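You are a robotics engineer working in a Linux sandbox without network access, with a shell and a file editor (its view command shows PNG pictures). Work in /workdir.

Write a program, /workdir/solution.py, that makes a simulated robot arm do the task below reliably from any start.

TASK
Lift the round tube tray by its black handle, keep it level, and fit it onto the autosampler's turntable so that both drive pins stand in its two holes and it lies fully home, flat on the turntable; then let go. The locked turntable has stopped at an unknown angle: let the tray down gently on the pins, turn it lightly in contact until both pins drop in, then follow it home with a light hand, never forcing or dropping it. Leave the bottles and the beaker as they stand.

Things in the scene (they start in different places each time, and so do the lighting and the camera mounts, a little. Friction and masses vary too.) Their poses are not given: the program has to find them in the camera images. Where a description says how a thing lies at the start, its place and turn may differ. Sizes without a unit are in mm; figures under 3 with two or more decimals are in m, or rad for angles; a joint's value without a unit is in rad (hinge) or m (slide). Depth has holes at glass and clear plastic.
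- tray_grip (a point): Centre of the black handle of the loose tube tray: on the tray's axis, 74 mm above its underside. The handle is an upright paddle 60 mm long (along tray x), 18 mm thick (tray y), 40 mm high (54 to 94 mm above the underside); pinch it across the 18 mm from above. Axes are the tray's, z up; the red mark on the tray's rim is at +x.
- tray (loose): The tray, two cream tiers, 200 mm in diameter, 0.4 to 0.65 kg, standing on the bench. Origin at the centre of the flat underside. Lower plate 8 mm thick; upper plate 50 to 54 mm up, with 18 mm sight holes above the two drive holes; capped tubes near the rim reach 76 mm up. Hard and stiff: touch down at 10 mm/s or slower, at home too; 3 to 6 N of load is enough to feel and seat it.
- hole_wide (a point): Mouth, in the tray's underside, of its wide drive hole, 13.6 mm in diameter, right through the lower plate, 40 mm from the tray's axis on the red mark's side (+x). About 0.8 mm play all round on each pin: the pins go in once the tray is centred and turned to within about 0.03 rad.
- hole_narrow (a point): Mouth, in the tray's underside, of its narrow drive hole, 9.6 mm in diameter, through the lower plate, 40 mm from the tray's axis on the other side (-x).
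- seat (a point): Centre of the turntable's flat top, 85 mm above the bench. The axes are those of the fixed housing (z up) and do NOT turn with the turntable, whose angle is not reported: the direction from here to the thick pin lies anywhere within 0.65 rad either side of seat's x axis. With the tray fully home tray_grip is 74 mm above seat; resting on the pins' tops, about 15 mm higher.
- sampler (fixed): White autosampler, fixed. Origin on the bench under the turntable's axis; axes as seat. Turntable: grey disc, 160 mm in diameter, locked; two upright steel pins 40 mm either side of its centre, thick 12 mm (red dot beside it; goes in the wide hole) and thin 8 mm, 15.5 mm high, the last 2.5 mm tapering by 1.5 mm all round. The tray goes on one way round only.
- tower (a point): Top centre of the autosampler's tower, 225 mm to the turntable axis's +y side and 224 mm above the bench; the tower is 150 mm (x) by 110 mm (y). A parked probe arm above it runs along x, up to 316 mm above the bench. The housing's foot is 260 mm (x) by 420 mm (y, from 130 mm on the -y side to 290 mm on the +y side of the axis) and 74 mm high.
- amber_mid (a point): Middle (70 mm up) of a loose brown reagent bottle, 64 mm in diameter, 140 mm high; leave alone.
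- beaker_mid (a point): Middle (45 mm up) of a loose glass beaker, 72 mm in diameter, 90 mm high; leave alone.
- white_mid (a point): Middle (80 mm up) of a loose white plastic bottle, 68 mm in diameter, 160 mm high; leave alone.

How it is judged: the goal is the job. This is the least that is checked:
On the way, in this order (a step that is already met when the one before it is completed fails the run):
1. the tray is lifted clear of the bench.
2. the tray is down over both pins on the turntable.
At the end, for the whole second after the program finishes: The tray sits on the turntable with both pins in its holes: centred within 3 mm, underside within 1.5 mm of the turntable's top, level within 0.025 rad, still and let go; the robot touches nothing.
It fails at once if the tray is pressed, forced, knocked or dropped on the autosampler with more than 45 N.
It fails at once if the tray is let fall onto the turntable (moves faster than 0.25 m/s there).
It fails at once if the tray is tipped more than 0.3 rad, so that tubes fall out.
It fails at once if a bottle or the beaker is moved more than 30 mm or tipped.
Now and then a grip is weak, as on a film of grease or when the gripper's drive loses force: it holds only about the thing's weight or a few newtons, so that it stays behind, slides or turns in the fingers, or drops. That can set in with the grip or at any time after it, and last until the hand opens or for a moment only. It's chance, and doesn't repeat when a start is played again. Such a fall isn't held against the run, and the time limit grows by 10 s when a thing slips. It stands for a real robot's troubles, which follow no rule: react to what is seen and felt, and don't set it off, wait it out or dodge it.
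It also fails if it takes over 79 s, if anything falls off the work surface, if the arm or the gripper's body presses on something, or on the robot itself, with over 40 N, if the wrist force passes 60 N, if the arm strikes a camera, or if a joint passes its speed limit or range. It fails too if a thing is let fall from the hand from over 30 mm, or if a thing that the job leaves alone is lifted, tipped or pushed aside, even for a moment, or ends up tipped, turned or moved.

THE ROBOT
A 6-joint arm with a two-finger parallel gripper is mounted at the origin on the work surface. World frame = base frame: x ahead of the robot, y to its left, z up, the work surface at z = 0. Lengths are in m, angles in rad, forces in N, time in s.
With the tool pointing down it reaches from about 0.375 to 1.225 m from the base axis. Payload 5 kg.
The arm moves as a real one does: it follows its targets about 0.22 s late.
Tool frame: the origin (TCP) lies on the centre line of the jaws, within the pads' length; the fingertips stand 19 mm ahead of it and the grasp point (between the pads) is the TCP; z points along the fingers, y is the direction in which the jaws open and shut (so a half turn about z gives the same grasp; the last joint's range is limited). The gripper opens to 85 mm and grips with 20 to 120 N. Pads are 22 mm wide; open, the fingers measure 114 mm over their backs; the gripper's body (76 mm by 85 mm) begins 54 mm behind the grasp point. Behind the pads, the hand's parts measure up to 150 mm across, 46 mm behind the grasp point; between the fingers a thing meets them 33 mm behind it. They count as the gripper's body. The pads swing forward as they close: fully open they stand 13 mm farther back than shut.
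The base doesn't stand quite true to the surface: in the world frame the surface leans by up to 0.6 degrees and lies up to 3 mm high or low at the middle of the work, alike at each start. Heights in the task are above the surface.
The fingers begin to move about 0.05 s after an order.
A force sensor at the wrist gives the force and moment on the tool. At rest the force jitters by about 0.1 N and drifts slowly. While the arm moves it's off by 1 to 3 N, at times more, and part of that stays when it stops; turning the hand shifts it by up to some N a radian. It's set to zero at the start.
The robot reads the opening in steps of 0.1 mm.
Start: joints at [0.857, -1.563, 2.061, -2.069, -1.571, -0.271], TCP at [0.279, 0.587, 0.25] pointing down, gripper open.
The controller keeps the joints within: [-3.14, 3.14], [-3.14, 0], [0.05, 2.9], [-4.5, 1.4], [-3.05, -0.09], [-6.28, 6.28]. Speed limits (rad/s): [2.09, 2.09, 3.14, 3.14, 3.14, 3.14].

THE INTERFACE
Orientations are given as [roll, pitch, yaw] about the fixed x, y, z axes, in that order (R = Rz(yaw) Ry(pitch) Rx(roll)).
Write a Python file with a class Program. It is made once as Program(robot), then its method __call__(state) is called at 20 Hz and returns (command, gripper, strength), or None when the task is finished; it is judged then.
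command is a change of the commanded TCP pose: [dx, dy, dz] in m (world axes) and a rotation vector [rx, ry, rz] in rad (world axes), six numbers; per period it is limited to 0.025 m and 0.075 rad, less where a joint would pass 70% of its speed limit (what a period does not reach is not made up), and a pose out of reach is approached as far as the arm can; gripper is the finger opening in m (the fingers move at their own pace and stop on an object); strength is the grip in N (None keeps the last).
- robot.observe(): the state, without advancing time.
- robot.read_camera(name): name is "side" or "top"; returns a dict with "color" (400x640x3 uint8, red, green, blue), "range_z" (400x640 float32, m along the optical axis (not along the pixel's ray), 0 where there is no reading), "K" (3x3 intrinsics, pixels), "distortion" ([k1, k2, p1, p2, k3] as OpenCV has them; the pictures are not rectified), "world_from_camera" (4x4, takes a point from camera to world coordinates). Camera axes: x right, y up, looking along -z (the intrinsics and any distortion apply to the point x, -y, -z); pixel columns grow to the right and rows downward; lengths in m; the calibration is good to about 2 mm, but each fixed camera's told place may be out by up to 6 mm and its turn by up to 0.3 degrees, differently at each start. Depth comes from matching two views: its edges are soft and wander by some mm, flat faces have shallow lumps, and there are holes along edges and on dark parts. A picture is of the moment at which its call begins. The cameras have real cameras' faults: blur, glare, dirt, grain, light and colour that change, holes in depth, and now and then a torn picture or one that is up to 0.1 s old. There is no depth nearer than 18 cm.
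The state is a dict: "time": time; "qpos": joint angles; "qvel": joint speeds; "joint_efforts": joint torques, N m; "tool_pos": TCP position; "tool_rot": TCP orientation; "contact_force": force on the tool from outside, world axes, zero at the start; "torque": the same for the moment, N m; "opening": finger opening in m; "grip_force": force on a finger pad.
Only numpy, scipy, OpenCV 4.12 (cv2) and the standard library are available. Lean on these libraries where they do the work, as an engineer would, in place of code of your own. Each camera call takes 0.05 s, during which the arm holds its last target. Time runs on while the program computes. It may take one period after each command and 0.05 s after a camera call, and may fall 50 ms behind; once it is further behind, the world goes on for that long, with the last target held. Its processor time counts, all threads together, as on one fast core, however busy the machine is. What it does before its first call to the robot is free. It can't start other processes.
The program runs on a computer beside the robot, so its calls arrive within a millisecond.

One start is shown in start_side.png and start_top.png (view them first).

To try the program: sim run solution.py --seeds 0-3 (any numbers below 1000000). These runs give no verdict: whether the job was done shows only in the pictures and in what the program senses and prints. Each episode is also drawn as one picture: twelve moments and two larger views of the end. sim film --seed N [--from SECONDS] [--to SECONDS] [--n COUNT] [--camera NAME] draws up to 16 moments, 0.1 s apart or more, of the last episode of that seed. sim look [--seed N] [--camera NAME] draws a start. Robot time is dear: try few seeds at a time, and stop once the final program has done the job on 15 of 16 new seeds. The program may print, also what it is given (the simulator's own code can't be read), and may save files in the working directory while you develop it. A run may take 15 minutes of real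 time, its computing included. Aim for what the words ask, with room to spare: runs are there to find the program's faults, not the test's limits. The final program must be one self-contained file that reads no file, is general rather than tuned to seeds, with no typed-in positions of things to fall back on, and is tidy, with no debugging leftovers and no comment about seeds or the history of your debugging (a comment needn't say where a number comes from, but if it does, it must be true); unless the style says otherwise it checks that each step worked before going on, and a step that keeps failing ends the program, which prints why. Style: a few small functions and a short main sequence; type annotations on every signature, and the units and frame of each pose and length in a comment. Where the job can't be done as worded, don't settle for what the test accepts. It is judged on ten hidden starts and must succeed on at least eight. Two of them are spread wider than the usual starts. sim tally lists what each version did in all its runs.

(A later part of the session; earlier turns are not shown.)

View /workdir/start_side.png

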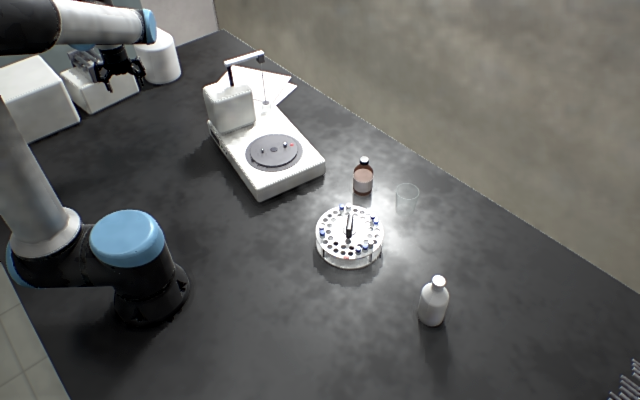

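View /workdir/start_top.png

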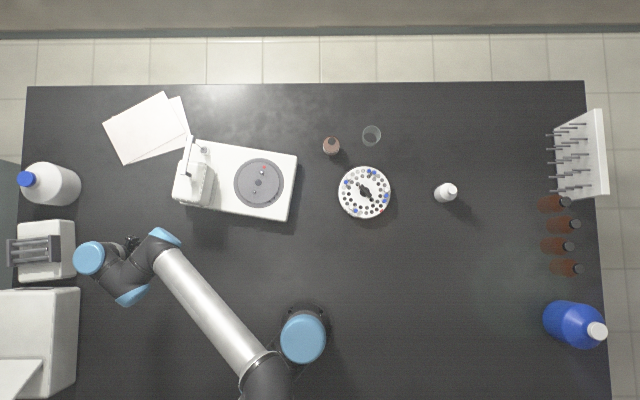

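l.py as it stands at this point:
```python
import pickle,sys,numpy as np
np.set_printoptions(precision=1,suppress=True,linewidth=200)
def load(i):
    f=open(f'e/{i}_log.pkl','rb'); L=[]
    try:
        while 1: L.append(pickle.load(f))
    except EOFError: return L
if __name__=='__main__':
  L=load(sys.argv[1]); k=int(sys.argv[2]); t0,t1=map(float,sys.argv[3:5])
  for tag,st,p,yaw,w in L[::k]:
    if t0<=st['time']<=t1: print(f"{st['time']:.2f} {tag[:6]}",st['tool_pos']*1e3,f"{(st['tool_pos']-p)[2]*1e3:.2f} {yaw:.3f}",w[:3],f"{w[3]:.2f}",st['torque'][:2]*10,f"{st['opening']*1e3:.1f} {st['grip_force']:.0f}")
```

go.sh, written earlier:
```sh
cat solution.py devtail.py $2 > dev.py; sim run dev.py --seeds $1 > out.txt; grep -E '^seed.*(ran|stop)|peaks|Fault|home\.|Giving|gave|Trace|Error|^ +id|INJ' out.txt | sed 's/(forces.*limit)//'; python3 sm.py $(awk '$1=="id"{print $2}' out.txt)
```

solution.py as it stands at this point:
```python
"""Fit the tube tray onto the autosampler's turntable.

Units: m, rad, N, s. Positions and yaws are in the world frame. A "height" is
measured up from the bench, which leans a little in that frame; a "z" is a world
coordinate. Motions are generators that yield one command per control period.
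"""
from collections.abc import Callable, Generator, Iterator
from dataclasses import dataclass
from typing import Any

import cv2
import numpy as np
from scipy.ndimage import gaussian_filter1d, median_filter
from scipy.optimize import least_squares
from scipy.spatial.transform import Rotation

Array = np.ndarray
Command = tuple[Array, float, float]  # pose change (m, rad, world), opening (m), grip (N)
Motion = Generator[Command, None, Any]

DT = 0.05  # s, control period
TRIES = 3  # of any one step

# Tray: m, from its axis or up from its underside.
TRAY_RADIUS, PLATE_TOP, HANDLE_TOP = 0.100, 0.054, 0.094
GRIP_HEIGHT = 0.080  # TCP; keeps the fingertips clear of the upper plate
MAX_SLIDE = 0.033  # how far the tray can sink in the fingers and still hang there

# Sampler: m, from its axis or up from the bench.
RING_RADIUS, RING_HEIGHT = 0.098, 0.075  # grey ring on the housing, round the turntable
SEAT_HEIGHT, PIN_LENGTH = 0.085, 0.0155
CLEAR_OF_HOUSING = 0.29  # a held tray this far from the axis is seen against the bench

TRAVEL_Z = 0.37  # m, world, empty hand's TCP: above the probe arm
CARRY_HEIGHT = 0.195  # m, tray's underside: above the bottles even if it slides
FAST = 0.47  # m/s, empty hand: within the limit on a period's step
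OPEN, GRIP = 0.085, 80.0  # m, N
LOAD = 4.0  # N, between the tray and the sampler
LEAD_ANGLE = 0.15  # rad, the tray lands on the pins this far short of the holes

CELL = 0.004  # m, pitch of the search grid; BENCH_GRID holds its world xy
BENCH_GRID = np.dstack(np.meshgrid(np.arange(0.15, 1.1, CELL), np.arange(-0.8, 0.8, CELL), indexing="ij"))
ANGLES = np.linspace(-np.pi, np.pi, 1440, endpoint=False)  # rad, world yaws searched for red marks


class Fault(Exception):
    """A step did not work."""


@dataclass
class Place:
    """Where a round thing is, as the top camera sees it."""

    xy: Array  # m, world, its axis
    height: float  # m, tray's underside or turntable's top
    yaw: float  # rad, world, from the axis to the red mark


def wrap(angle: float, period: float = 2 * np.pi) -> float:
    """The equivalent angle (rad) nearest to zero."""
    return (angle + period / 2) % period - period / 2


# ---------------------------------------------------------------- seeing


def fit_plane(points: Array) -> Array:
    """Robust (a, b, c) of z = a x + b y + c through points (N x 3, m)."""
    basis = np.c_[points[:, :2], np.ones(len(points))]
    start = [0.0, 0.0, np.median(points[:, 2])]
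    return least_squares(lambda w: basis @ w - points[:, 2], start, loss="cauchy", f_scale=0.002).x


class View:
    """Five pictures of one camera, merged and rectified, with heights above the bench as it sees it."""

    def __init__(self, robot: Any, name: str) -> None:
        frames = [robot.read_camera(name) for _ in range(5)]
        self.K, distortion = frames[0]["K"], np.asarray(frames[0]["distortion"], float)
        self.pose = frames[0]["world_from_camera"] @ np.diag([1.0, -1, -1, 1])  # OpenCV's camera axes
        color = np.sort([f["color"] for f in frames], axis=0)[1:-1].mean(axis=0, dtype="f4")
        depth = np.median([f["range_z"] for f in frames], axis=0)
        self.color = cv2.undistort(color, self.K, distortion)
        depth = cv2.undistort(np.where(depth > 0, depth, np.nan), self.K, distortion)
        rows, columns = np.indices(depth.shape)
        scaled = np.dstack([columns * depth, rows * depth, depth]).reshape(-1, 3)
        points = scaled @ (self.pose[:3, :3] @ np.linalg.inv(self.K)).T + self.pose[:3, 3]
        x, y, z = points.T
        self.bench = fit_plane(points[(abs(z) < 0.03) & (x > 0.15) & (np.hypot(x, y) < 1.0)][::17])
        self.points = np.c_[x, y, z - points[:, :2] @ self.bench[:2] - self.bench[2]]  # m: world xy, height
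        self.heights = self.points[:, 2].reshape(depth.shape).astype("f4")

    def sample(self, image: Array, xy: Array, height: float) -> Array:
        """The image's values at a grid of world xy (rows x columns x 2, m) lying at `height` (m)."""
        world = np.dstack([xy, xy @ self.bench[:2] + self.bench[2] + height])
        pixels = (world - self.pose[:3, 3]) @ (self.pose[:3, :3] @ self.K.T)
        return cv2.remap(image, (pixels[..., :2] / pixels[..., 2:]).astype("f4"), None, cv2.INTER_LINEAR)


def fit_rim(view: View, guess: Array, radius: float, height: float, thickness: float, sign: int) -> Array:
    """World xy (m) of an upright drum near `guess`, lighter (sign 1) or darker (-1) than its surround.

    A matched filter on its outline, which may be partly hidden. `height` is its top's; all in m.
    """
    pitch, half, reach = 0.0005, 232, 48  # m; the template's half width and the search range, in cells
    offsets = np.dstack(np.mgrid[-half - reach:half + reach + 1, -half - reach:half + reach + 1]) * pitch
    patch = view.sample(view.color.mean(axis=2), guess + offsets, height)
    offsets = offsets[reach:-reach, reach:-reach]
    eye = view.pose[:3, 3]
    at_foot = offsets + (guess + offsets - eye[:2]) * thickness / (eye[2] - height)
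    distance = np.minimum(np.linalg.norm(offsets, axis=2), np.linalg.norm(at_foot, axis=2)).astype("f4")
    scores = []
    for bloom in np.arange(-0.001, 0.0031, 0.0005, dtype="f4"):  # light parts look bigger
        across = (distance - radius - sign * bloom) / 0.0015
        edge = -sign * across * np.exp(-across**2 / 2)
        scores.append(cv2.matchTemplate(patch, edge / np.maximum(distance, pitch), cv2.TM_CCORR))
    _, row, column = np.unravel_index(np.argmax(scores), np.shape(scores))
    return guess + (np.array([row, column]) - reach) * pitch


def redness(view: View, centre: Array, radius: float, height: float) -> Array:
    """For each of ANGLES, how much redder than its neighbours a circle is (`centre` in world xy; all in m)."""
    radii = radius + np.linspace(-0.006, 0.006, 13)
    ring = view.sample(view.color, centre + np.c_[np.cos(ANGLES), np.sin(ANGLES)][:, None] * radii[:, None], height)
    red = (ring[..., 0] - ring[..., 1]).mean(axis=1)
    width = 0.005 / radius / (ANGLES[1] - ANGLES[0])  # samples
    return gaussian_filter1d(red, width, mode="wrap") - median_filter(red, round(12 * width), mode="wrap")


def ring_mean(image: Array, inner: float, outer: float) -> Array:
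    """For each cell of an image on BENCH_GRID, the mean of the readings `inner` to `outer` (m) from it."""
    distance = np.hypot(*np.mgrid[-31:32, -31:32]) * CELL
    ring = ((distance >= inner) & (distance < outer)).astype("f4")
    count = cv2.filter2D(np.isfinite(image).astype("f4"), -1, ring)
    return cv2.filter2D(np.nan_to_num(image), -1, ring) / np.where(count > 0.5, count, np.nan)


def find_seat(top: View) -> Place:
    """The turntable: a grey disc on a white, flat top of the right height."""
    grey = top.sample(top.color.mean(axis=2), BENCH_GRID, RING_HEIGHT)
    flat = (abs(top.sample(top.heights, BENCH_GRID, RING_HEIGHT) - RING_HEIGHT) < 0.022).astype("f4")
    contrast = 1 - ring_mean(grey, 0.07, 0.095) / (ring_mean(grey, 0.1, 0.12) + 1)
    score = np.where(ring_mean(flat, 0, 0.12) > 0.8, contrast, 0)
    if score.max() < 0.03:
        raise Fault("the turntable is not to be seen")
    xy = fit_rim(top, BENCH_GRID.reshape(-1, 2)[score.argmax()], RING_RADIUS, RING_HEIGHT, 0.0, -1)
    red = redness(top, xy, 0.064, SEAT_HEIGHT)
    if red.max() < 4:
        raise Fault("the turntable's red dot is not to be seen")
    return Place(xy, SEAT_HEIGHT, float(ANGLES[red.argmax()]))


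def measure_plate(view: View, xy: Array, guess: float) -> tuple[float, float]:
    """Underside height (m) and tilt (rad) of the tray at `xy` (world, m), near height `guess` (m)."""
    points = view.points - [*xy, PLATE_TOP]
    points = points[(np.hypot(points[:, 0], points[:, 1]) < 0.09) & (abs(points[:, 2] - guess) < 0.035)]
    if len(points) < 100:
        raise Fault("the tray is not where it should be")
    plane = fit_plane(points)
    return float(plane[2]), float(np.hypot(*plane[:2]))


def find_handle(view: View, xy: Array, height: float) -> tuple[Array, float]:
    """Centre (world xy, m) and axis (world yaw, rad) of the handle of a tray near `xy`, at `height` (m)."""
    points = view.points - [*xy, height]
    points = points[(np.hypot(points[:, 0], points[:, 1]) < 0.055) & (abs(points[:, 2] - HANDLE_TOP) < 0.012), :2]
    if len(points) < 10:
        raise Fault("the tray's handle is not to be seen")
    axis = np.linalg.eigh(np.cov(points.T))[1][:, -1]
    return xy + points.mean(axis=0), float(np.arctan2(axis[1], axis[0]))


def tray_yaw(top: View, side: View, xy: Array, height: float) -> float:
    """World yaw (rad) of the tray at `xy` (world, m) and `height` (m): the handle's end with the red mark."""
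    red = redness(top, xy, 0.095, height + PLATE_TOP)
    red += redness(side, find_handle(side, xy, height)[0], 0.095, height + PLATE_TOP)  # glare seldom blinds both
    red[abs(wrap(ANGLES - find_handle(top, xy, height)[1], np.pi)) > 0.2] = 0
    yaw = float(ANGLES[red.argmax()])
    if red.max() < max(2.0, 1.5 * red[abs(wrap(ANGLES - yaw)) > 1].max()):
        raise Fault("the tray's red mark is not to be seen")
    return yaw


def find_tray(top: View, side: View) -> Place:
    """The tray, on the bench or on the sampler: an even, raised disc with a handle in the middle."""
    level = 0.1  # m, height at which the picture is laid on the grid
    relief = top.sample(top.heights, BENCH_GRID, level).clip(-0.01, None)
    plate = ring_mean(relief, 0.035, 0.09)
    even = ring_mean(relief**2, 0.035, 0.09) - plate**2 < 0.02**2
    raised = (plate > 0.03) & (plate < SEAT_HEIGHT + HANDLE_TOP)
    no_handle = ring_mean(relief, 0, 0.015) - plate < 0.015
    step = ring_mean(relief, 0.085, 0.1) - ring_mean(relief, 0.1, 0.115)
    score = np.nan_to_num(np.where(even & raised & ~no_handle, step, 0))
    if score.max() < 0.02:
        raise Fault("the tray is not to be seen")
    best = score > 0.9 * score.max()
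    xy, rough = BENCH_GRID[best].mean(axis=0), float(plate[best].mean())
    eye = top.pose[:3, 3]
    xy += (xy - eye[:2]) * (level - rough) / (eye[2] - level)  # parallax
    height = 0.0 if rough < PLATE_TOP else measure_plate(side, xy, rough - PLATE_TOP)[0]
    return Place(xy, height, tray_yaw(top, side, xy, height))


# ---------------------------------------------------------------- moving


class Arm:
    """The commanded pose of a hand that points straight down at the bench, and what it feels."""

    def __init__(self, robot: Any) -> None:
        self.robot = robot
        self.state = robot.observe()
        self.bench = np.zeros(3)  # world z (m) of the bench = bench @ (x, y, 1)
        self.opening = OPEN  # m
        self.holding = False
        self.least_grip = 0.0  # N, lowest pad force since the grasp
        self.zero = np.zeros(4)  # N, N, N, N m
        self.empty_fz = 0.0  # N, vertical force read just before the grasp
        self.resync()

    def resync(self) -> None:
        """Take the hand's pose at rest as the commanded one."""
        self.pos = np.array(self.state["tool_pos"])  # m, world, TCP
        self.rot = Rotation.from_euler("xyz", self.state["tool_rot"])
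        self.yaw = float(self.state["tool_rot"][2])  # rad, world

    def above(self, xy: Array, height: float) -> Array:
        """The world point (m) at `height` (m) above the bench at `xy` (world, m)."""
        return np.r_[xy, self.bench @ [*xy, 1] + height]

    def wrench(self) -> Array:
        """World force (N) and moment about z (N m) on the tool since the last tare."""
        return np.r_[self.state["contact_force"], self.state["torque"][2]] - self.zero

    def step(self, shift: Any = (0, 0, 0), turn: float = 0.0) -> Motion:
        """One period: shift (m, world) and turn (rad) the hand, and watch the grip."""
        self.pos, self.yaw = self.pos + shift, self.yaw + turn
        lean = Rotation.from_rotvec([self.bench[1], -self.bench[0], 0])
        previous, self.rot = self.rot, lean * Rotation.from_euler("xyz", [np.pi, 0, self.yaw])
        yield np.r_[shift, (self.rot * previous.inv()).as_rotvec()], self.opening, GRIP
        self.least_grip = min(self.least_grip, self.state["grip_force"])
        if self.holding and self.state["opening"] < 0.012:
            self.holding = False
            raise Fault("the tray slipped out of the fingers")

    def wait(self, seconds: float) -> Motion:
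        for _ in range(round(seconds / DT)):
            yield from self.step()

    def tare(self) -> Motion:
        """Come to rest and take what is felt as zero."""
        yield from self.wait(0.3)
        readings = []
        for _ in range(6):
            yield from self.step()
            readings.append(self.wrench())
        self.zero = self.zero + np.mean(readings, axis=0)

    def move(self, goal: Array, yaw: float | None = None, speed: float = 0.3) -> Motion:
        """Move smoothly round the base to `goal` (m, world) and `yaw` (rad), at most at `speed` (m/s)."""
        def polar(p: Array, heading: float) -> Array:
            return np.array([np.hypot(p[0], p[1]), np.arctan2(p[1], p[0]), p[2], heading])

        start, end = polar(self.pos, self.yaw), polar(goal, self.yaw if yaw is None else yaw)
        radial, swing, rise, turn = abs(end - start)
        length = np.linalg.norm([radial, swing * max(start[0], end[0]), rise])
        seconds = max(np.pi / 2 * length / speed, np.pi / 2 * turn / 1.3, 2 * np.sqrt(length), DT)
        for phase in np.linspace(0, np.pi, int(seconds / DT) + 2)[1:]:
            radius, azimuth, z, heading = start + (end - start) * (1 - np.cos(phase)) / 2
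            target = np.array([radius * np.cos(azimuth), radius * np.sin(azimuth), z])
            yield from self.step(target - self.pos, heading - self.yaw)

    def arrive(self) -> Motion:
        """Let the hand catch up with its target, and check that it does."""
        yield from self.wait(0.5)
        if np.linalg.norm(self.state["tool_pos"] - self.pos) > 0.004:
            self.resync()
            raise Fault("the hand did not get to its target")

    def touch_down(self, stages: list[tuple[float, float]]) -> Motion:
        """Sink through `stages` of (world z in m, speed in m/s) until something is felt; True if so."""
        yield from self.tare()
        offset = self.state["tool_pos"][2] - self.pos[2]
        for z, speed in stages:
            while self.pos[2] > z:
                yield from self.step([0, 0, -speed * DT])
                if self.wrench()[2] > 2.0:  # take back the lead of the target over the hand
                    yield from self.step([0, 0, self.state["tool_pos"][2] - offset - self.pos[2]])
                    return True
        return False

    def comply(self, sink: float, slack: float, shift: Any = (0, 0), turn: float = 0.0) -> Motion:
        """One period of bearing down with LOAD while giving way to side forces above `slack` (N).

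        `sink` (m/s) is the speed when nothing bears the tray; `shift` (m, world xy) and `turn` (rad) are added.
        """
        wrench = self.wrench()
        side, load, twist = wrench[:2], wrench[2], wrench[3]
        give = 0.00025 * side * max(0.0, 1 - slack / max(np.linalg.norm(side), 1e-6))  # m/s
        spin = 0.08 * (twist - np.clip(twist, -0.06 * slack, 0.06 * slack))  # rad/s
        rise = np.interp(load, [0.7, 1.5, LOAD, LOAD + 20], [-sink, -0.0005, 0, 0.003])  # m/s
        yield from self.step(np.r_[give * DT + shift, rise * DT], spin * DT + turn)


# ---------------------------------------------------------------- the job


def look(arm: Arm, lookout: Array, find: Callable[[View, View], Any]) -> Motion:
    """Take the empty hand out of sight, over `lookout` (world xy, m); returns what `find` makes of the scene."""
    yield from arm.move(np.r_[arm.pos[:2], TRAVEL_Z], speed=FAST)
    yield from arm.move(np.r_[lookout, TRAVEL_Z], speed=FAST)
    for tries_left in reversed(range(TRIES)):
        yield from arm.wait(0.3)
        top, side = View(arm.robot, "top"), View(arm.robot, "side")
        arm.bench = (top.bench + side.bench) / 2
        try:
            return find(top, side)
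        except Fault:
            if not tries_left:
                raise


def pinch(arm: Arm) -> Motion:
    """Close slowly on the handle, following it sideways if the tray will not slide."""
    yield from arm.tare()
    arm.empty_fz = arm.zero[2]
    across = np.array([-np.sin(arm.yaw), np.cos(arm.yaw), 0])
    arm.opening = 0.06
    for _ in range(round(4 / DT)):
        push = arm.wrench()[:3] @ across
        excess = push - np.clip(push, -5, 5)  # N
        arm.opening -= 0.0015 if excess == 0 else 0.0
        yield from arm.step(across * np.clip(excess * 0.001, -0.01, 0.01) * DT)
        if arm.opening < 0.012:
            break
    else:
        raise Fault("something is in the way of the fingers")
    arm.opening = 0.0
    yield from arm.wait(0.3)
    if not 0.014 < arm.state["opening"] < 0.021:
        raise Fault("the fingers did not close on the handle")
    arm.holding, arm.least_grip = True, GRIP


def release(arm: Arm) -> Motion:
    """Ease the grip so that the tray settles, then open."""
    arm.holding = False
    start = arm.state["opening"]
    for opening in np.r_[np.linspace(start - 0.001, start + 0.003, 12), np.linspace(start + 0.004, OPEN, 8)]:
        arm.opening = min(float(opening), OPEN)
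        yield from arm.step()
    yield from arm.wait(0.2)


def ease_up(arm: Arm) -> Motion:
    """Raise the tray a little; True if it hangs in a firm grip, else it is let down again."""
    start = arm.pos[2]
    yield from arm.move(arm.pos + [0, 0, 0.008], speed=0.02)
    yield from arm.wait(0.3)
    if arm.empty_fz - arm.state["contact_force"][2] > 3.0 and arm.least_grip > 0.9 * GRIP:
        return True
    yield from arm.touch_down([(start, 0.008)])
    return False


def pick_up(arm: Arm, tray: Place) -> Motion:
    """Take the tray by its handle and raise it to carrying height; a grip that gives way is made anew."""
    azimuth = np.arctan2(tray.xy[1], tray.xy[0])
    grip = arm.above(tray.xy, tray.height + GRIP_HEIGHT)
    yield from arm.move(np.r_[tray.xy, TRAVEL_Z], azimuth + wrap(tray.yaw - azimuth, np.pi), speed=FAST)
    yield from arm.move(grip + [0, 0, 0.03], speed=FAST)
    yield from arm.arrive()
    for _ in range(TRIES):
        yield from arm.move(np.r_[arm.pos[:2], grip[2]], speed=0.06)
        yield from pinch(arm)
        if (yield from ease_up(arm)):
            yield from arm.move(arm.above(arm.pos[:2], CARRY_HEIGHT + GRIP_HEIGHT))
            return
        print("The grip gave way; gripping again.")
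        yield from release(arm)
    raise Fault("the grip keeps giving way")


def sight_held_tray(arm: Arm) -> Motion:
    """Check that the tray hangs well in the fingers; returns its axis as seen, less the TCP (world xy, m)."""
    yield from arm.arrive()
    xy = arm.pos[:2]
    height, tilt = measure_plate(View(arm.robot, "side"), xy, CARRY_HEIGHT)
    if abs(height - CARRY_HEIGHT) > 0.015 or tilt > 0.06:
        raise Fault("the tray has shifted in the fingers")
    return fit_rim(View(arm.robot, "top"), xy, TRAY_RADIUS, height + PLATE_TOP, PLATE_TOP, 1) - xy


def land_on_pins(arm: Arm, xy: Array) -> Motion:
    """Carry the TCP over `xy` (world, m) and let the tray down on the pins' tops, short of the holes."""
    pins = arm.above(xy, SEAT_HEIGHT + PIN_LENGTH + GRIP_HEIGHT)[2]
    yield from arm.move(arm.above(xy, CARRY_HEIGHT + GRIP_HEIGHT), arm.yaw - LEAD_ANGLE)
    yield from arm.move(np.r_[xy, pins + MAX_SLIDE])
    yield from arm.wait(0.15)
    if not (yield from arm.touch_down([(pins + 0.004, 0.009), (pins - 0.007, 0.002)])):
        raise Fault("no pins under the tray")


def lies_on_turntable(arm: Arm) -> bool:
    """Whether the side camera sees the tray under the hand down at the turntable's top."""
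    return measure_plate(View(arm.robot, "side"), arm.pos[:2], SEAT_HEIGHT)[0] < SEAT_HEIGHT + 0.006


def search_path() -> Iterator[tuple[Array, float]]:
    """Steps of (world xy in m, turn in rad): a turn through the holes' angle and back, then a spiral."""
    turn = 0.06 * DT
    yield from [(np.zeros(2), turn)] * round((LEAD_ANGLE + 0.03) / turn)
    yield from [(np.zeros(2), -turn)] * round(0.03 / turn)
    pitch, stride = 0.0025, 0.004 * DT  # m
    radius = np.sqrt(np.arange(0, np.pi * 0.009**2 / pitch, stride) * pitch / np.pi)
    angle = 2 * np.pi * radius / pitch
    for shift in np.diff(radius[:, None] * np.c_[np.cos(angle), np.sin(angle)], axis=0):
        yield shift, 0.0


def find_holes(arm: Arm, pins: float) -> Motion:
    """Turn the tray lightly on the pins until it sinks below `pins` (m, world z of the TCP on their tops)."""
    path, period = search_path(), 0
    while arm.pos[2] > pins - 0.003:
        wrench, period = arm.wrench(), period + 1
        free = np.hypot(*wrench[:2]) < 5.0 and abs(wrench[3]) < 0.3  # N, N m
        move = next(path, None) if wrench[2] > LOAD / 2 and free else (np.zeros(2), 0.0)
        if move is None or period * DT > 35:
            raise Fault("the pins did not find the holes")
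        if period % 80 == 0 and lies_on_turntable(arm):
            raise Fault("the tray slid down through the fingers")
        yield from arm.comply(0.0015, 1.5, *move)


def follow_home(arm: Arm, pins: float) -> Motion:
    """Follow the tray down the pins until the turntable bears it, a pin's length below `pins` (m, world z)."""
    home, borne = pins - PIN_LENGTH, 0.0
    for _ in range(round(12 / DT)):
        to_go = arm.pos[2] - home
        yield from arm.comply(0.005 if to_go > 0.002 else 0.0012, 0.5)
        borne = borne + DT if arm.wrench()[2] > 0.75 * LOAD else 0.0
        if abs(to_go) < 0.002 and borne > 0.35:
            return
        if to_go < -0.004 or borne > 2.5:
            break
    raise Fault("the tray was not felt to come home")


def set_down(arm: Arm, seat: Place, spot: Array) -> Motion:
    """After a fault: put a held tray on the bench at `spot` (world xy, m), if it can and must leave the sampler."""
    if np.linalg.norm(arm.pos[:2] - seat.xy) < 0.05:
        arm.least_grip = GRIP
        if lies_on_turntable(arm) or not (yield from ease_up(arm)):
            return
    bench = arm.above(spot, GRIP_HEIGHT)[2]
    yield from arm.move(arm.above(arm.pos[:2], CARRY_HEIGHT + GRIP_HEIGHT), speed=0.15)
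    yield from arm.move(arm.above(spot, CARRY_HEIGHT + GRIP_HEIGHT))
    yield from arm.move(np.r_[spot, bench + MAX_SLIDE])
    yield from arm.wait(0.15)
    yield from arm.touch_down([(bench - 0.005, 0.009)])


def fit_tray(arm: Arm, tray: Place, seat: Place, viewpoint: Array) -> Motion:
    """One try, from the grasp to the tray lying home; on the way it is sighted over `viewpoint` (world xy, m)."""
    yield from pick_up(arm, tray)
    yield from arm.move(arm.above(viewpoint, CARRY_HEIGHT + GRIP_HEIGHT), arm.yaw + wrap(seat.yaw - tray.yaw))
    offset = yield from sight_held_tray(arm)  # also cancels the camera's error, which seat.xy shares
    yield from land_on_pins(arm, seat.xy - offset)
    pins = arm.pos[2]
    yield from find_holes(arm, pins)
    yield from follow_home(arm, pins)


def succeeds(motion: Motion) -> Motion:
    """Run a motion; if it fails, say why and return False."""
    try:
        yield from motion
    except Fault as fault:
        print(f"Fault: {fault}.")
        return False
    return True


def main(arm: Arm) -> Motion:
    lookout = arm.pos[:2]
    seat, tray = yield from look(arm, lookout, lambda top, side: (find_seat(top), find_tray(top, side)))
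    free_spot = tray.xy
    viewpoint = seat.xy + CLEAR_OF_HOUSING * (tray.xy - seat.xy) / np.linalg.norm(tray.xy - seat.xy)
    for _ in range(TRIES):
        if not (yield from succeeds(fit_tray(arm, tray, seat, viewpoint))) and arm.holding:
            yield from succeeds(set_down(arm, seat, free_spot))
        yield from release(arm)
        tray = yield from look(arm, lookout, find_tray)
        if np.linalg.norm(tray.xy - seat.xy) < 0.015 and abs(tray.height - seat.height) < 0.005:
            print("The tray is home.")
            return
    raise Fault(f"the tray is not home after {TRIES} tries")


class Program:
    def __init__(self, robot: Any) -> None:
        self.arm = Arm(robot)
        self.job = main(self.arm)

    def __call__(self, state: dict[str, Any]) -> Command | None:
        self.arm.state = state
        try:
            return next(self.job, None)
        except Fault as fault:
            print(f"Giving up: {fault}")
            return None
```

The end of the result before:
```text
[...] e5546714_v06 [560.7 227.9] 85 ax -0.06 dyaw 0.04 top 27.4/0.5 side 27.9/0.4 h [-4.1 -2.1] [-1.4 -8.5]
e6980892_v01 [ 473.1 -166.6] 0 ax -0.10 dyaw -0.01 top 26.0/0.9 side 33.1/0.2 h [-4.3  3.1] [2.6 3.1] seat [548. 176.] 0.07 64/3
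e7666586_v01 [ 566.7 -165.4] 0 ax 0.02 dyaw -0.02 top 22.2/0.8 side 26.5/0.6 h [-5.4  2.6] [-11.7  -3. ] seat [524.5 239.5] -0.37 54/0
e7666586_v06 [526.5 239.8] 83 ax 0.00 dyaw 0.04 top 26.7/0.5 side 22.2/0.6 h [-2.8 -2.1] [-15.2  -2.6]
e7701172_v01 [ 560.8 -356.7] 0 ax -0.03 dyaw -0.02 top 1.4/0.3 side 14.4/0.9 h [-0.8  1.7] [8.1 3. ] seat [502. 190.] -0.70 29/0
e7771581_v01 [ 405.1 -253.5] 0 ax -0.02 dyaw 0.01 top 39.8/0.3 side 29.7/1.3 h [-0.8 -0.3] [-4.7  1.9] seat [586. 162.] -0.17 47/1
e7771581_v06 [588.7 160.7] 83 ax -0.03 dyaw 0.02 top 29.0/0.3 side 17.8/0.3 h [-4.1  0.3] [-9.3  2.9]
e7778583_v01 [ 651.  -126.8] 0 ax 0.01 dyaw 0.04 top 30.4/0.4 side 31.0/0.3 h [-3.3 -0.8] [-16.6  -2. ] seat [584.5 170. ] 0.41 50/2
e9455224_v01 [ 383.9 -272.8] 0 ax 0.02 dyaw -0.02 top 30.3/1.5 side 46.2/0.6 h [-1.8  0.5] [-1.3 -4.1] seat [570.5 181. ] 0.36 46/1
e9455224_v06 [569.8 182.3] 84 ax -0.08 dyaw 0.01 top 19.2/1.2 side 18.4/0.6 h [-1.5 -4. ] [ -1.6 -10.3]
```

```bash
cd /workdir; python3 - <<'E'
s=open('solution.py').read()
def rep(a,b):
    global s
    assert a in s,a
    s=s.replace(a,b)
rep("np.pi)) > 0.2] = 0","np.pi)) > 0.35] = 0")
rep("< 0.055) &","< 0.06) &")
rep("    red += redness(side, find_handle(side, xy, height)[0], 0.095, height + PLATE_TOP)  # glare seldom blinds both\n","    with suppress(Fault):  # a second view, in case glare blinds the first\n        red += redness(side, find_handle(side, xy, height)[0], 0.095, height + PLATE_TOP)\n")
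rep("from dataclasses","from contextlib import suppress\nfrom dataclasses")
rep("    for _ in range(TRIES):\n        if not (yield from succ","    viewpoint *= max(1.0, MIN_REACH / np.linalg.norm(viewpoint))\n    for _ in range(TRIES):\n        if not (yield from succ")
rep("FAST =","MIN_REACH = 0.42  # m from the base's axis, with a margin\nFAST =")
open('solution.py','w').write(s)
E
cat > inj1.py <<'E'
_s=sight_held_tray
def sight_held_tray(arm):
    o=yield from _s(arm); print('INJ offset'); return o+[.0035,-.004]
E
cat > inj2.py <<'E'
_P2=Program
class Program(_P2):
    t0=None
    def __call__(s,st):
        c=super().__call__(st)
        if s.last=='sight_held_tray' and s.t0 is None: s.t0=st['time']; print('INJ drop')
        if c and s.t0 and st['time']<s.t0+.3: c=(c[0],.025,c[2])
        return c
E
cat > inj3.py <<'E'
_P2=Program
class Program(_P2):
    t0=None; done=False
    def __call__(s,st):
        c=super().__call__(st)
        if s.last=='find_holes' and s.t0 is None: s.t0=st['time']; print('INJ loose')
        if s.t0 and s.last=='release': s.done=True
        if c and s.t0 and not s.done: c=(c[0],.0181,20)
        return c
E
rm e/*_v*; bash go.sh 11 inj1.py; bash go.sh 9 inj2.py; tail -5 out.txt; bash go.sh 16 inj3.py; cat out.txt
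```

```text
seed 11: ran (65.37 s, 0.37 s of it while the program computed)
  peaks : {'wrist_N': 7.8, 'joint_speed': 0.36}
    id 5779069
    INJ offset
    The tray is home.
5779069 shift [  3.5  -5.3 -15.8] yawerr -0.009 maxload 5.2 side 7.5 t 33.9 weak [] []
seed 9: ran (54.77 s, 0.52 s of it while the program computed)
  peaks : {'wrist_N': 8.09, 'joint_speed': 0.36}
    id 1346469
    INJ drop
    Fault: the tray slipped out of the fingers.
    The tray is home.
1346469 shift [ -0.7   0.7 -15.6] yawerr 0.005 maxload 5.1 side 3.5 t 10.6 weak [] []
       find_tray Place(xy=array([0.5894, 0.1707]), height=0.08411613349396799, yaw=0.41887902047863923)
    The tray is home.
       52.9  [0.2798 0.5866 0.37  ] 0.419
seed 9 drawn, picture: /workdir/pics/film_62_9.png
1 run
seed 16: ran (34.96 s, 0.51 s of it while the program computed)
  peaks : {'wrist_N': 7.41, 'joint_speed': 0.42}
    id 7821121
    INJ loose
    Fault: the tray slid down through the fingers.
    The tray is home.
7821121 shift [-0.  -0.  -0.7] yawerr 0.003 maxload 5.1 side 2.3 t 3.9 weak [24.5] [28.3]
seed 16: ran (34.96 s, 0.51 s of it while the program computed)
  peaks (forces smoothed over 0.04 s; joint_speed as a share of its limit): {'wrist_N': 7.41, 'joint_speed': 0.42}
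  printed:
    id 7821121
       0.0 look [0.2785 0.5873 0.2503] 1.128
       find_seat Place(xy=array([0.548, 0.176]), height=0.085, yaw=0.06544984694978728)
       find_tray Place(xy=array([ 0.4731, -0.1666]), height=0.0, yaw=2.9408797896104453)
       1.1 pick_up [0.2786 0.5874 0.3694] 1.127
       7.4 pinch [ 0.4732 -0.1666  0.0853] -0.201
       9.9 ease_up [ 0.4733 -0.1667  0.0798] -0.201
       10.9 pick_up [ 0.4729 -0.1664  0.0871] -0.201
       11.9 succeeds [ 0.4737 -0.1671  0.2499] -0.202
       15.4 sight_held_tray [ 0.4857 -0.1079  0.2745] -3.076
       measure_plate (0.1951631755215359, 0.04793816926672625)
       15.9 land_on_pins [ 0.4859 -0.1072  0.2745] -3.076
       24.4 find_holes [0.5513 0.1825 0.1827] -3.223
    INJ loose
       measure_plate (0.0849375157041202, 0.02659547319815274)
    Fault: the tray slid down through the fingers.
       measure_plate (0.08493784819571658, 0.039031577817966887)
       28.3 release [0.5514 0.1824 0.1823] -3.07
       30.1 look [0.5515 0.1825 0.1824] -3.07
       measure_plate (0.08452461662698435, 0.07285941103067109)
       find_tray Place(xy=array([0.5499, 0.1773]), height=0.08452461662698435, yaw=0.09162978572970237)
    The tray is home.
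       33.1  [0.2798 0.5865 0.37  ] -3.07
seed 16 drawn, picture: /workdir/pics/film_63_16.png
1 run
```

```bash
cd /workdir; python3 l.py 5779069 6 24 58 | grep -E 'find_h|follow'
```

View /workdir/pics/film_62_9.png

```text
25.60 find_h [510.3 191.4 180.7] -0.29 2.302 [-0.  -0.3  1.2] -0.01 [-1.5 -0.6] 17.0 78
25.90 find_h [510.3 191.5 180.7] -0.08 2.308 [-0.8 -0.1  2.3] -0.03 [-1.3  1.2] 17.0 78
26.20 find_h [510.4 191.4 180.6] -0.11 2.326 [-0.5 -0.5  3.3] -0.02 [-2.8  1. ] 17.0 78
26.50 find_h [510.4 191.4 180.6] -0.10 2.344 [-0.4 -0.3  3.8] -0.04 [-3.3  0.8] 17.0 79
26.80 find_h [510.4 191.4 180.6] -0.12 2.362 [-0.6 -0.5  3.8] -0.04 [-3.6  0.8] 17.0 79
27.10 find_h [510.4 191.4 180.6] -0.09 2.380 [-0.5 -0.4  3.6] -0.05 [-3.5  0.8] 17.0 79
27.40 find_h [510.4 191.4 180.6] -0.06 2.398 [-0.8 -0.2  3.6] -0.06 [-3.8  1.1] 17.0 79
27.70 find_h [510.4 191.4 180.6] -0.10 2.416 [-0.7 -0.3  4.1] -0.06 [-3.8  0.9] 17.0 79
28.00 find_h [510.4 191.4 180.6] -0.07 2.434 [-0.8 -0.1  3.8] -0.03 [-3.9  0.9] 17.0 79
28.30 find_h [510.4 191.4 180.6] -0.10 2.452 [-0.9 -0.3  4.4] -0.05 [-3.9  0.9] 17.0 79
28.60 find_h [510.4 191.4 180.6] -0.11 2.470 [-0.9 -0.3  4. ] -0.05 [-3.8  0.9] 17.0 79
28.90 find_h [510.4 191.4 180.6] -0.08 2.458 [-0.5 -0.3  4.1] -0.04 [-3.8  1. ] 17.0 79
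29.20 find_h [510.5 191.5 180.6] -0.01 2.443 [0.4 1.  3.2] 0.03 [ 0.7 -2.9] 17.0 78
29.75 find_h [510.4 192.1 180.6] 0.01 2.443 [ 0.7 -0.1  3.2] -0.00 [-2.7 -3.6] 17.0 78
30.05 find_h [509.6 191.8 180.6] 0.00 2.443 [0.6 0.9 4.1] 0.02 [ 0.8 -3.5] 17.0 79
30.35 find_h [509.4 190.7 180.6] -0.00 2.443 [-0.6  1.3  4.8] 0.03 [ 2.  -0.6] 17.0 79
30.65 find_h [510.1 189.8 180.6] -0.05 2.443 [-1.1  1.2  5.2] -0.01 [0.6 1.8] 17.0 79
30.95 find_h [511.2 189.7 180.6] -0.09 2.443 [-1.3  0.3  4.4] -0.04 [-1.8  2.3] 17.0 79
31.25 find_h [512.2 190.1 180.5] -0.12 2.443 [-0.7 -0.5  3.8] -0.04 [-3.5  1.4] 17.0 79
31.55 find_h [512.8 191.1 180.5] -0.09 2.443 [-0.5  0.1  3.6] -0.04 [-4.2 -0.1] 17.0 79
31.85 find_h [512.9 192.3 180.6] -0.06 2.443 [ 0.2 -0.5  3.9] -0.03 [-4.1 -1.5] 17.0 79
32.15 find_h [512.5 193.4 180.6] -0.03 2.443 [ 0.6 -0.4  3.7] -0.01 [-3.7 -2.7] 17.0 79
32.45 find_h [511.6 194.2 180.6] 0.02 2.443 [ 0.6 -0.3  3.3] 0.01 [-2.8 -3.6] 17.0 79
32.75 find_h [510.5 194.6 180.5] 0.03 2.443 [0.8 0.2 3.6] 0.01 [-1.9 -4.1] 17.0 79
33.05 find_h [509.3 194.4 180.5] 0.05 2.443 [0.9 0.4 3.9] 0.02 [-1.1 -4.5] 17.0 79
33.35 find_h [508.3 194.  180.5] 0.04 2.443 [0.8 1.2 4.1] 0.04 [ 0.4 -4.3] 17.0 79
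33.90 find_h [507.1 192.6 180.5] 0.04 2.443 [0.7 1.1 4.2] 0.04 [ 1.6 -3.3] 17.0 79
34.20 find_h [506.9 192.  180.5] 0.02 2.443 [0.3 1.5 4.3] 0.04 [ 2.1 -2.4] 17.0 79
34.50 find_h [506.8 190.9 180.5] -0.00 2.443 [-0.3  2.   5. ] 0.02 [ 2.2 -1.4] 17.0 79
34.80 find_h [507.1 189.7 180.6] -0.02 2.443 [-0.1  1.6  4.7] 0.03 [ 2.  -0.3] 17.0 79
35.10 find_h [507.6 188.7 180.6] -0.06 2.443 [-0.5  1.4  5. ] 0.03 [1.6 0.8] 17.0 79
35.40 find_h [508.5 187.9 180.6] -0.07 2.443 [-1.1  1.   4.4] 0.01 [0.9 1.5] 17.0 79
35.70 find_h [509.5 187.4 180.6] -0.09 2.443 [-0.9  1.   4.2] -0.01 [-0.1  1.9] 17.0 79
36.00 find_h [510.7 187.2 180.5] -0.12 2.443 [-1.   0.7  3.5] -0.03 [-0.8  1.7] 17.0 79
36.30 find_h [511.8 187.3 180.4] -0.16 2.443 [-0.4  0.3  2.3] -0.02 [-1.5  1.1] 17.0 78
36.60 find_h [512.6 187.6 180.3] -0.07 2.443 [ 0.  -0.3  0.6] -0.01 [-2.6 -1.4] 17.0 78
36.90 find_h [512.8 187.6 180. ] 0.10 2.443 [ 0.6 -0.4  0.8] -0.01 [-3.5 -2.5] 17.0 78
37.20 find_h [512.9 187.6 179.7] 0.06 2.443 [ 0.9 -0.7  1.4] -0.04 [-4.7 -3.3] 17.0 78
37.50 find_h [512.9 187.5 179.5] -0.01 2.443 [ 0.9 -1.   1.7] -0.02 [-5.6 -3.8] 17.0 78
37.80 find_h [512.9 187.5 179.4] -0.01 2.443 [ 1.1 -1.2  1.8] -0.01 [-6.1 -4.3] 17.0 78
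38.35 find_h [513.1 187.6 179.2] -0.05 2.443 [ 0.8 -2.1  1.7] -0.04 [-8.5 -3.1] 17.0 78
38.65 find_h [513.4 187.7 179.1] -0.04 2.443 [ 0.4 -2.2  2. ] -0.06 [-9.6 -2.4] 17.0 78
38.95 find_h [513.7 187.9 178.9] -0.09 2.443 [-0.1 -2.9  2.4] -0.07 [-13.3  -0.6] 17.0 78
39.25 find_h [514.4 188.5 178.8] -0.18 2.443 [-1.5 -6.5  4.5] -0.14 [-25.    5.7] 17.0 79
39.55 find_h [514.5 188.4 178.8] -0.23 2.442 [-1.6 -5.7  4.2] -0.10 [-23.1   4.9] 17.0 79
39.85 find_h [514.5 188.2 178.8] -0.16 2.442 [-1.2 -4.5  3.7] -0.09 [-18.    2.9] 17.0 79
40.15 find_h [514.6 188.4 178.8] -0.24 2.441 [-2.5 -6.1  4.6] -0.11 [-23.8   7.6] 17.0 79
40.45 find_h [514.6 188.2 178.8] -0.21 2.441 [-1.5 -4.9  3.5] -0.08 [-19.3   3.6] 17.0 79
40.75 find_h [514.6 188.3 178.8] -0.17 2.441 [-1.7 -4.9  4.1] -0.10 [-19.9   5.5] 17.0 79
41.05 find_h [514.7 188.5 178.8] -0.25 2.441 [-2.4 -6.7  4.8] -0.08 [-26.4   7.6] 17.0 79
41.35 find_h [514.6 188.3 178.8] -0.19 2.441 [-1.2 -5.2  3.5] -0.08 [-20.2   3.2] 17.0 79
41.65 find_h [514.6 188.3 178.8] -0.14 2.441 [-1.4 -5.3  3.6] -0.09 [-20.    3.8] 17.0 79
41.95 find_h [514.5 188.5 178.8] -0.19 2.441 [-1.5 -7.3  4.1] -0.07 [-26.5   4.2] 17.0 79
42.50 find_h [514.5 188.2 178.8] -0.14 2.441 [-0.1 -4.9  3.3] -0.09 [-19.    0.9] 17.0 79
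42.80 find_h [514.5 188.4 178.8] -0.12 2.441 [-0.6 -6.4  3.6] -0.09 [-23.9   1.9] 17.0 79
43.10 find_h [514.5 188.3 178.8] -0.08 2.441 [-0.1 -5.   3.6] -0.07 [-19.2   0. ] 17.0 79
43.40 find_h [514.4 188.3 178.8] -0.07 2.441 [-0.2 -5.1  3.8] -0.07 [-19.5  -0.3] 17.0 79
43.70 find_h [514.3 188.5 178.8] -0.06 2.441 [ 0.6 -7.3  3.5] -0.06 [-25.7  -2. ] 17.0 79
44.00 find_h [514.3 188.3 178.8] -0.03 2.441 [ 0.4 -5.1  3.4] -0.06 [-19.5  -2.4] 17.0 79
44.30 find_h [514.3 188.3 178.8] 0.00 2.441 [ 0.7 -5.   3.6] -0.04 [-18.8  -3.4] 17.0 79
44.60 find_h [514.1 188.5 178.8] 0.04 2.441 [ 1.4 -6.3  3.5] -0.02 [-23.9  -5.7] 17.0 79
44.90 find_h [514.2 188.3 178.8] 0.06 2.441 [ 1.2 -5.   3.7] -0.04 [-18.9  -5. ] 17.0 79
45.20 find_h [514.1 188.3 178.8] 0.04 2.441 [ 1.5 -4.9  3.1] -0.04 [-18.1  -5.8] 17.0 79
45.50 find_h [513.9 188.4 178.8] 0.11 2.441 [ 2.3 -6.1  3.1] -0.01 [-22.4  -8.1] 17.0 79
45.80 find_h [514.  188.2 178.8] 0.12 2.441 [ 1.5 -4.8  3.8] -0.02 [-17.8  -6.5] 17.0 79
46.10 find_h [513.7 188.3 178.7] 0.12 2.441 [ 2.8 -5.1  3.5] -0.03 [-19.2  -8.9] 17.0 79
46.65 find_h [513.6 188.2 178.7] 0.17 2.441 [ 2.6 -4.9  3.8] -0.01 [-19.2  -9.6] 17.0 79
46.95 find_h [513.7 188.1 178.7] 0.17 2.441 [ 2.1 -4.2  4.3] -0.03 [-16.4  -7.5] 17.0 79
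47.25 find_h [513.3 188.2 178.7] 0.16 2.441 [ 3.6 -4.8  3.2] -0.02 [-18.5 -12.3] 17.0 79
47.55 find_h [513.3 188.1 178.7] 0.25 2.441 [ 3.5 -4.6  3.5] -0.01 [-18.  -12.8] 17.0 79
47.85 find_h [513.3 187.9 178.7] 0.18 2.441 [ 2.5 -3.6  4.1] -0.03 [-14.4  -9.3] 17.0 79
48.15 find_h [512.9 188.  178.7] 0.27 2.441 [ 4.7 -4.4  2.6] -0.02 [-16.3 -15.8] 17.0 79
48.45 find_h [513.  187.9 178.7] 0.31 2.441 [ 3.9 -3.9  3.6] -0.02 [-15.  -13.9] 17.0 79
48.75 find_h [513.1 187.7 178.6] 0.24 2.441 [ 3.2 -3.4  4.2] -0.04 [-12.4 -11.8] 17.0 79
49.05 find_h [512.7 187.7 178.7] 0.32 2.441 [ 5.1 -3.4  3. ] -0.02 [-13.3 -17.3] 17.0 79
49.35 find_h [512.8 187.5 178.6] 0.29 2.441 [ 3.6 -2.7  4.3] -0.04 [-11.5 -13.1] 17.0 79
49.65 find_h [512.6 187.5 178.6] 0.33 2.441 [ 5.3 -2.8  2.7] -0.04 [-11.3 -18.5] 17.0 79
49.95 find_h [512.6 187.4 178.6] 0.37 2.441 [ 4.4 -2.3  3.9] -0.05 [ -9.6 -16.1] 17.0 79
50.25 find_h [512.5 187.2 178.6] 0.38 2.441 [ 5.9 -2.2  2.9] -0.05 [ -8.9 -19.5] 17.0 79
50.55 find_h [512.4 187.1 178.6] 0.40 2.441 [ 5.3 -1.6  3.7] -0.05 [ -7.3 -18.2] 17.0 79
51.10 find_h [512.5 187.  178.6] 0.35 2.441 [ 5.1 -1.2  3.7] -0.03 [ -6.1 -17.2] 17.0 79
51.40 find_h [512.2 186.8 178.6] 0.44 2.441 [ 6.  -0.9  3.3] -0.07 [ -4.9 -20.9] 17.0 79
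51.70 find_h [512.4 186.8 178.5] 0.38 2.441 [ 4.6 -0.7  4.3] -0.07 [ -4.7 -16.9] 17.0 79
52.00 find_h [512.1 186.6 178.6] 0.46 2.441 [ 6.4 -0.2  3.3] -0.07 [ -2.5 -22.3] 17.0 79
52.30 find_h [512.3 186.5 178.5] 0.41 2.441 [ 4.7 -0.7  4.6] -0.08 [ -3.4 -16.8] 17.0 79
52.60 find_h [512.1 186.3 178.5] 0.45 2.441 [6.4 0.7 2.8] -0.08 [ -0.3 -22.3] 17.0 79
52.90 follow [512.2 186.2 178.5] 0.45 2.440 [5.1 0.4 4.4] -0.07 [ -0.5 -18. ] 17.0 79
53.20 follow [512.4 186.2 178.4] 0.30 2.439 [ 3.9 -0.1  4.2] -0.04 [ -2.5 -13.7] 17.0 79
53.50 follow [512.6 186.1 178.3] 0.23 2.439 [ 3.1 -0.3  3.7] -0.02 [ -2.9 -11.9] 17.0 79
53.80 follow [512.7 186.1 178.2] 0.18 2.439 [2.6 0.  3.2] -0.02 [ -2.7 -10.5] 17.0 79
54.10 follow [512.8 186.1 178.1] 0.14 2.439 [ 2.6 -0.6  2.9] -0.02 [-2.6 -9.5] 17.0 79
54.40 follow [513.  186.1 178. ] 0.12 2.439 [2.2 0.  2.6] -0.01 [-2.5 -8.8] 17.0 79
54.70 follow [513.1 186.1 177.9] 0.12 2.439 [ 2.7 -0.4  1.7] -0.01 [-2.5 -9.5] 17.0 79
55.00 follow [513.2 186.1 177.5] 0.99 2.439 [ 3.1 -0.1  0.6] -0.05 [ -2.4 -10.1] 17.0 79
55.30 follow [513.3 186.1 176.3] 1.18 2.439 [2.8 0.1 0.6] -0.03 [-2.2 -9.7] 17.0 79
55.60 follow [513.4 186.1 174.8] 0.95 2.439 [2.4 0.2 0.8] -0.02 [-2.1 -8.1] 17.0 78
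55.90 follow [513.5 186.1 173.5] 1.01 2.438 [1.8 0.  0.4] -0.03 [-1.6 -6.5] 17.0 78
56.20 follow [513.6 186.1 172.1] 1.04 2.438 [1.4 0.2 0.5] -0.02 [-1.3 -5.3] 17.0 78
56.50 follow [513.6 186.1 170.6] 1.06 2.438 [1.2 0.4 0.5] -0.04 [-1.2 -4.2] 17.0 78
56.80 follow [513.7 186.1 169.1] 1.03 2.438 [ 1.  -0.   0.7] -0.01 [-1.  -3.6] 17.0 78
57.10 follow [513.7 186.1 167.7] 0.36 2.438 [ 1.  -0.1  0.7] -0.02 [-0.9 -3.2] 17.0 78
57.40 follow [513.7 186.1 167. ] 0.02 2.438 [1.  0.4 0.3] -0.03 [-0.8 -2.7] 17.0 78
57.70 follow [513.7 186.1 166.6] 0.02 2.438 [0.4 0.4 0.2] -0.01 [-0.8 -2.3] 17.0 78
58.00 follow [513.7 186.1 166.3] 0.01 2.438 [0.9 0.3 0.4] -0.01 [-0.9 -2.2] 17.0 78
```

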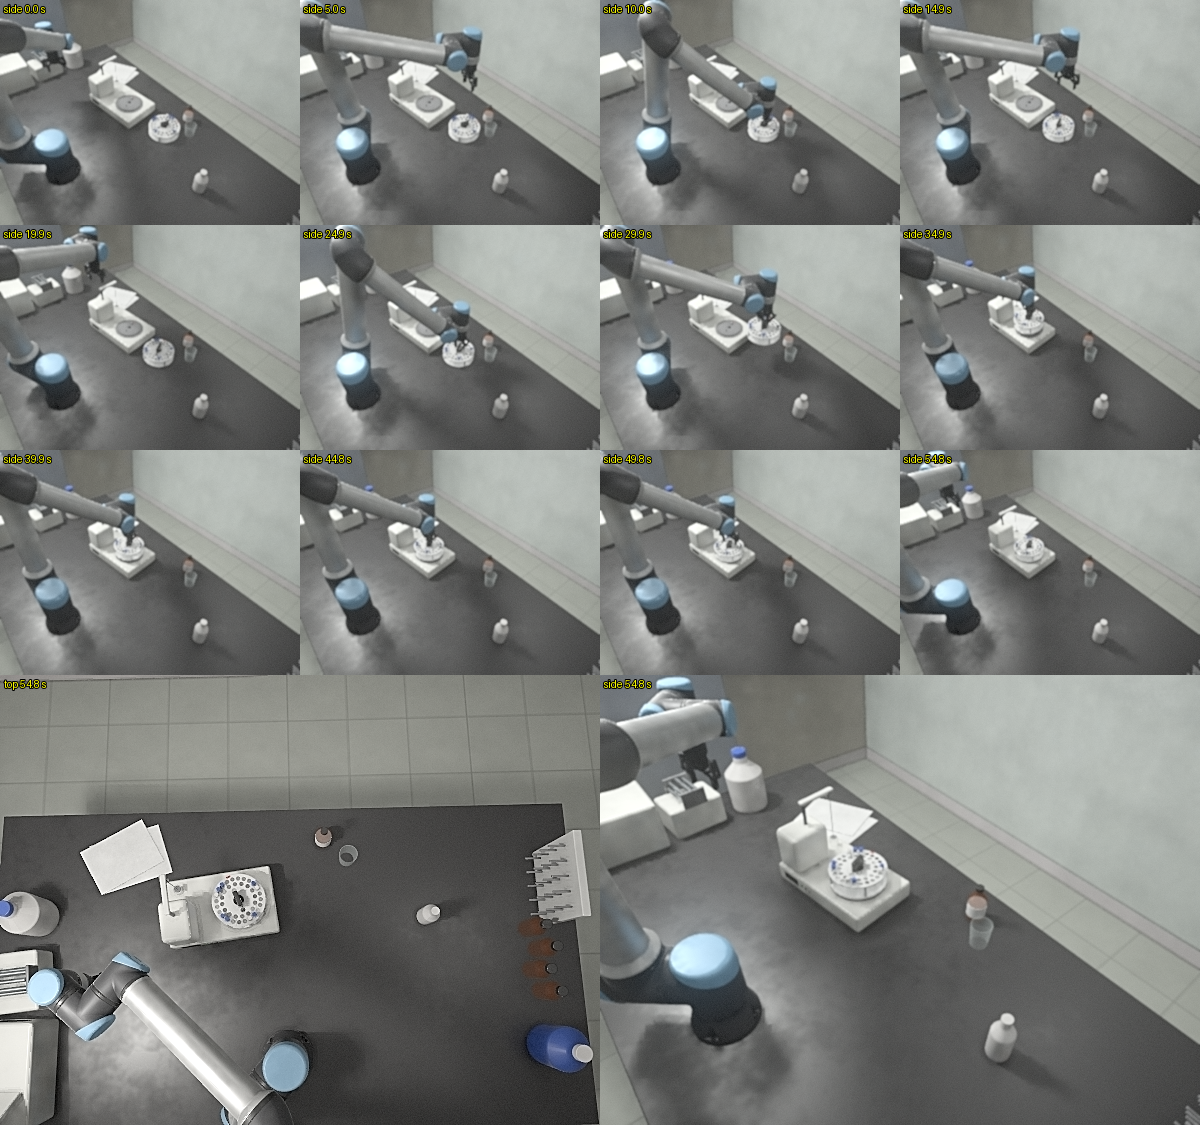

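```bash
cd /workdir; python3 - <<'E'
s=open('solution.py').read()
def rep(a,b):
    global s
    assert a in s,a
    s=s.replace(a,b)
def block(a,b,new):
    global s
    i=s.index(a); j=s.index(b); s=s[:i]+new+s[j:]
rep("give = 0.00025","give = 0.0005")
rep("    def wrench(self)",'''    def z(self) -> float:
        """Measured world z (m) of the TCP."""
        return float(self.state["tool_pos"][2])

    def wrench(self)''')
rep('offset = self.state["tool_pos"][2] - self.pos[2]','offset = self.z() - self.pos[2]')
rep('self.state["tool_pos"][2] - offset','self.z() - offset')
rep("    if abs(height - CARRY_HEIGHT) > 0.015 or tilt > 0.06:","    max_tilt = 0.12 if arm.least_grip > FIRM else 0.06  # rad; lumps in the depth alone can read as 0.05\n    if abs(height - CARRY_HEIGHT) > 0.015 or tilt > max_tilt:")
rep("arm.least_grip > 0.9 * GRIP","arm.least_grip > FIRM")
rep("LOAD = 4.0","FIRM = 0.9 * GRIP  # N, a pad force below this means that the grip is giving way\nLOAD = 4.0")
block("def find_holes(","def follow_home",'''def find_holes(arm: Arm, pins: float) -> Motion:
    """Turn the tray lightly on the pins until it sinks below `pins` (m, world z of the TCP on their tops)."""
    path, lowest, stalled = search_path(), pins - 0.0004, np.inf
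    for period in range(1, round(35 / DT)):
        if arm.z() < pins - 0.003:
            return
        if period % 80 == 0 and lies_on_turntable(arm):
            raise Fault("the tray slid down through the fingers")
        lowest, stalled = (arm.z(), 0.0) if arm.z() < lowest - 0.0001 else (lowest, stalled + DT)
        wrench = arm.wrench()
        caught = np.hypot(*wrench[:2]) > 5.0 or abs(wrench[3]) > 0.3  # N, N m
        if stalled < 0.7 or wrench[2] < LOAD / 2 or caught:  # let the pins' tapers lead
            yield from arm.comply(0.0015, 0.5)
        elif move := next(path, None):
            yield from arm.comply(0.0015, 1.5, *move)
        else:
            break
    raise Fault("the pins did not find the holes")


''')
rep("to_go = arm.pos[2] - home","to_go = arm.z() - home")
rep("0.005 if to_go > 0.002 else","0.005 if to_go > 0.0028 else")
rep("    pins = arm.pos[2]\n","    pins = arm.z()\n")
open('solution.py','w').write(s)
E
cat > inj4.py <<'E'
_P2=Program
class Program(_P2):
    t0=None
    def __call__(s,st):
        c=super().__call__(st)
        if s.last=='land_on_pins' and st['tool_pos'][2]<.2 and s.t0 is None: s.t0=st['time']; print('INJ drop on pins')
        if c and s.t0 and st['time']<s.t0+.3: c=(c[0],.025,c[2])
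        return c
E
rm e/*_v*; bash go.sh 11 inj1.py; bash go.sh 16 inj4.py; cat out.txt
```

```text
seed 11: ran (59.41 s, 0.36 s of it while the program computed)
  peaks : {'wrist_N': 5.79, 'joint_speed': 0.36}
    id 261929
    INJ offset
    The tray is home.
261929 shift [  4.   -5.8 -15.8] yawerr -0.005 maxload 5.3 side 2.0 t 27.9 weak [] []
seed 16: ran (38.03 s, 0.47 s of it while the program computed)
  peaks : {'wrist_N': 7.41, 'joint_speed': 0.42}
    id 6964505
    INJ drop on pins
    The tray is home.
6964505 shift [ -0.2  -0.7 -15.2] yawerr -0.014 maxload 6.1 side 1.8 t 10.4 weak [] []
seed 16: ran (38.03 s, 0.47 s of it while the program computed)
  peaks (forces smoothed over 0.04 s; joint_speed as a share of its limit): {'wrist_N': 7.41, 'joint_speed': 0.42}
  printed:
    id 6964505
       0.0 look [0.2785 0.5873 0.2503] 1.128
       find_seat Place(xy=array([0.548, 0.176]), height=0.085, yaw=0.06544984694978728)
       find_tray Place(xy=array([ 0.4731, -0.1666]), height=0.0, yaw=2.9408797896104453)
       1.1 pick_up [0.2786 0.5874 0.3694] 1.127
       7.5 pinch [ 0.4732 -0.1666  0.0853] -0.201
       10.0 ease_up [ 0.4733 -0.1667  0.0798] -0.201
       10.9 pick_up [ 0.4729 -0.1664  0.0871] -0.201
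       11.9 succeeds [ 0.4737 -0.1671  0.2499] -0.202
       15.4 sight_held_tray [ 0.4857 -0.1079  0.2745] -3.076
       measure_plate (0.19535314761009906, 0.050632982553075204)
       15.9 land_on_pins [ 0.4859 -0.1072  0.2745] -3.076
    INJ drop on pins
       21.5 find_holes [0.5515 0.1825 0.1989] -3.223
       measure_plate (0.09791703904446172, 0.04992147488401822)
       28.0 follow_home [0.5512 0.1821 0.1958] -3.091
       31.9 release [0.5512 0.1818 0.1842] -3.087
       33.1 look [0.5513 0.1818 0.1843] -3.087
       measure_plate (0.08552098110967804, 0.07636647773359888)
       find_tray Place(xy=array([0.5499, 0.1773]), height=0.08552098110967804, yaw=0.06544984694978728)
    The tray is home.
       36.1  [0.2798 0.5865 0.3701] -3.087
seed 16 drawn, picture: /workdir/pics/film_65_16.png
1 run
```

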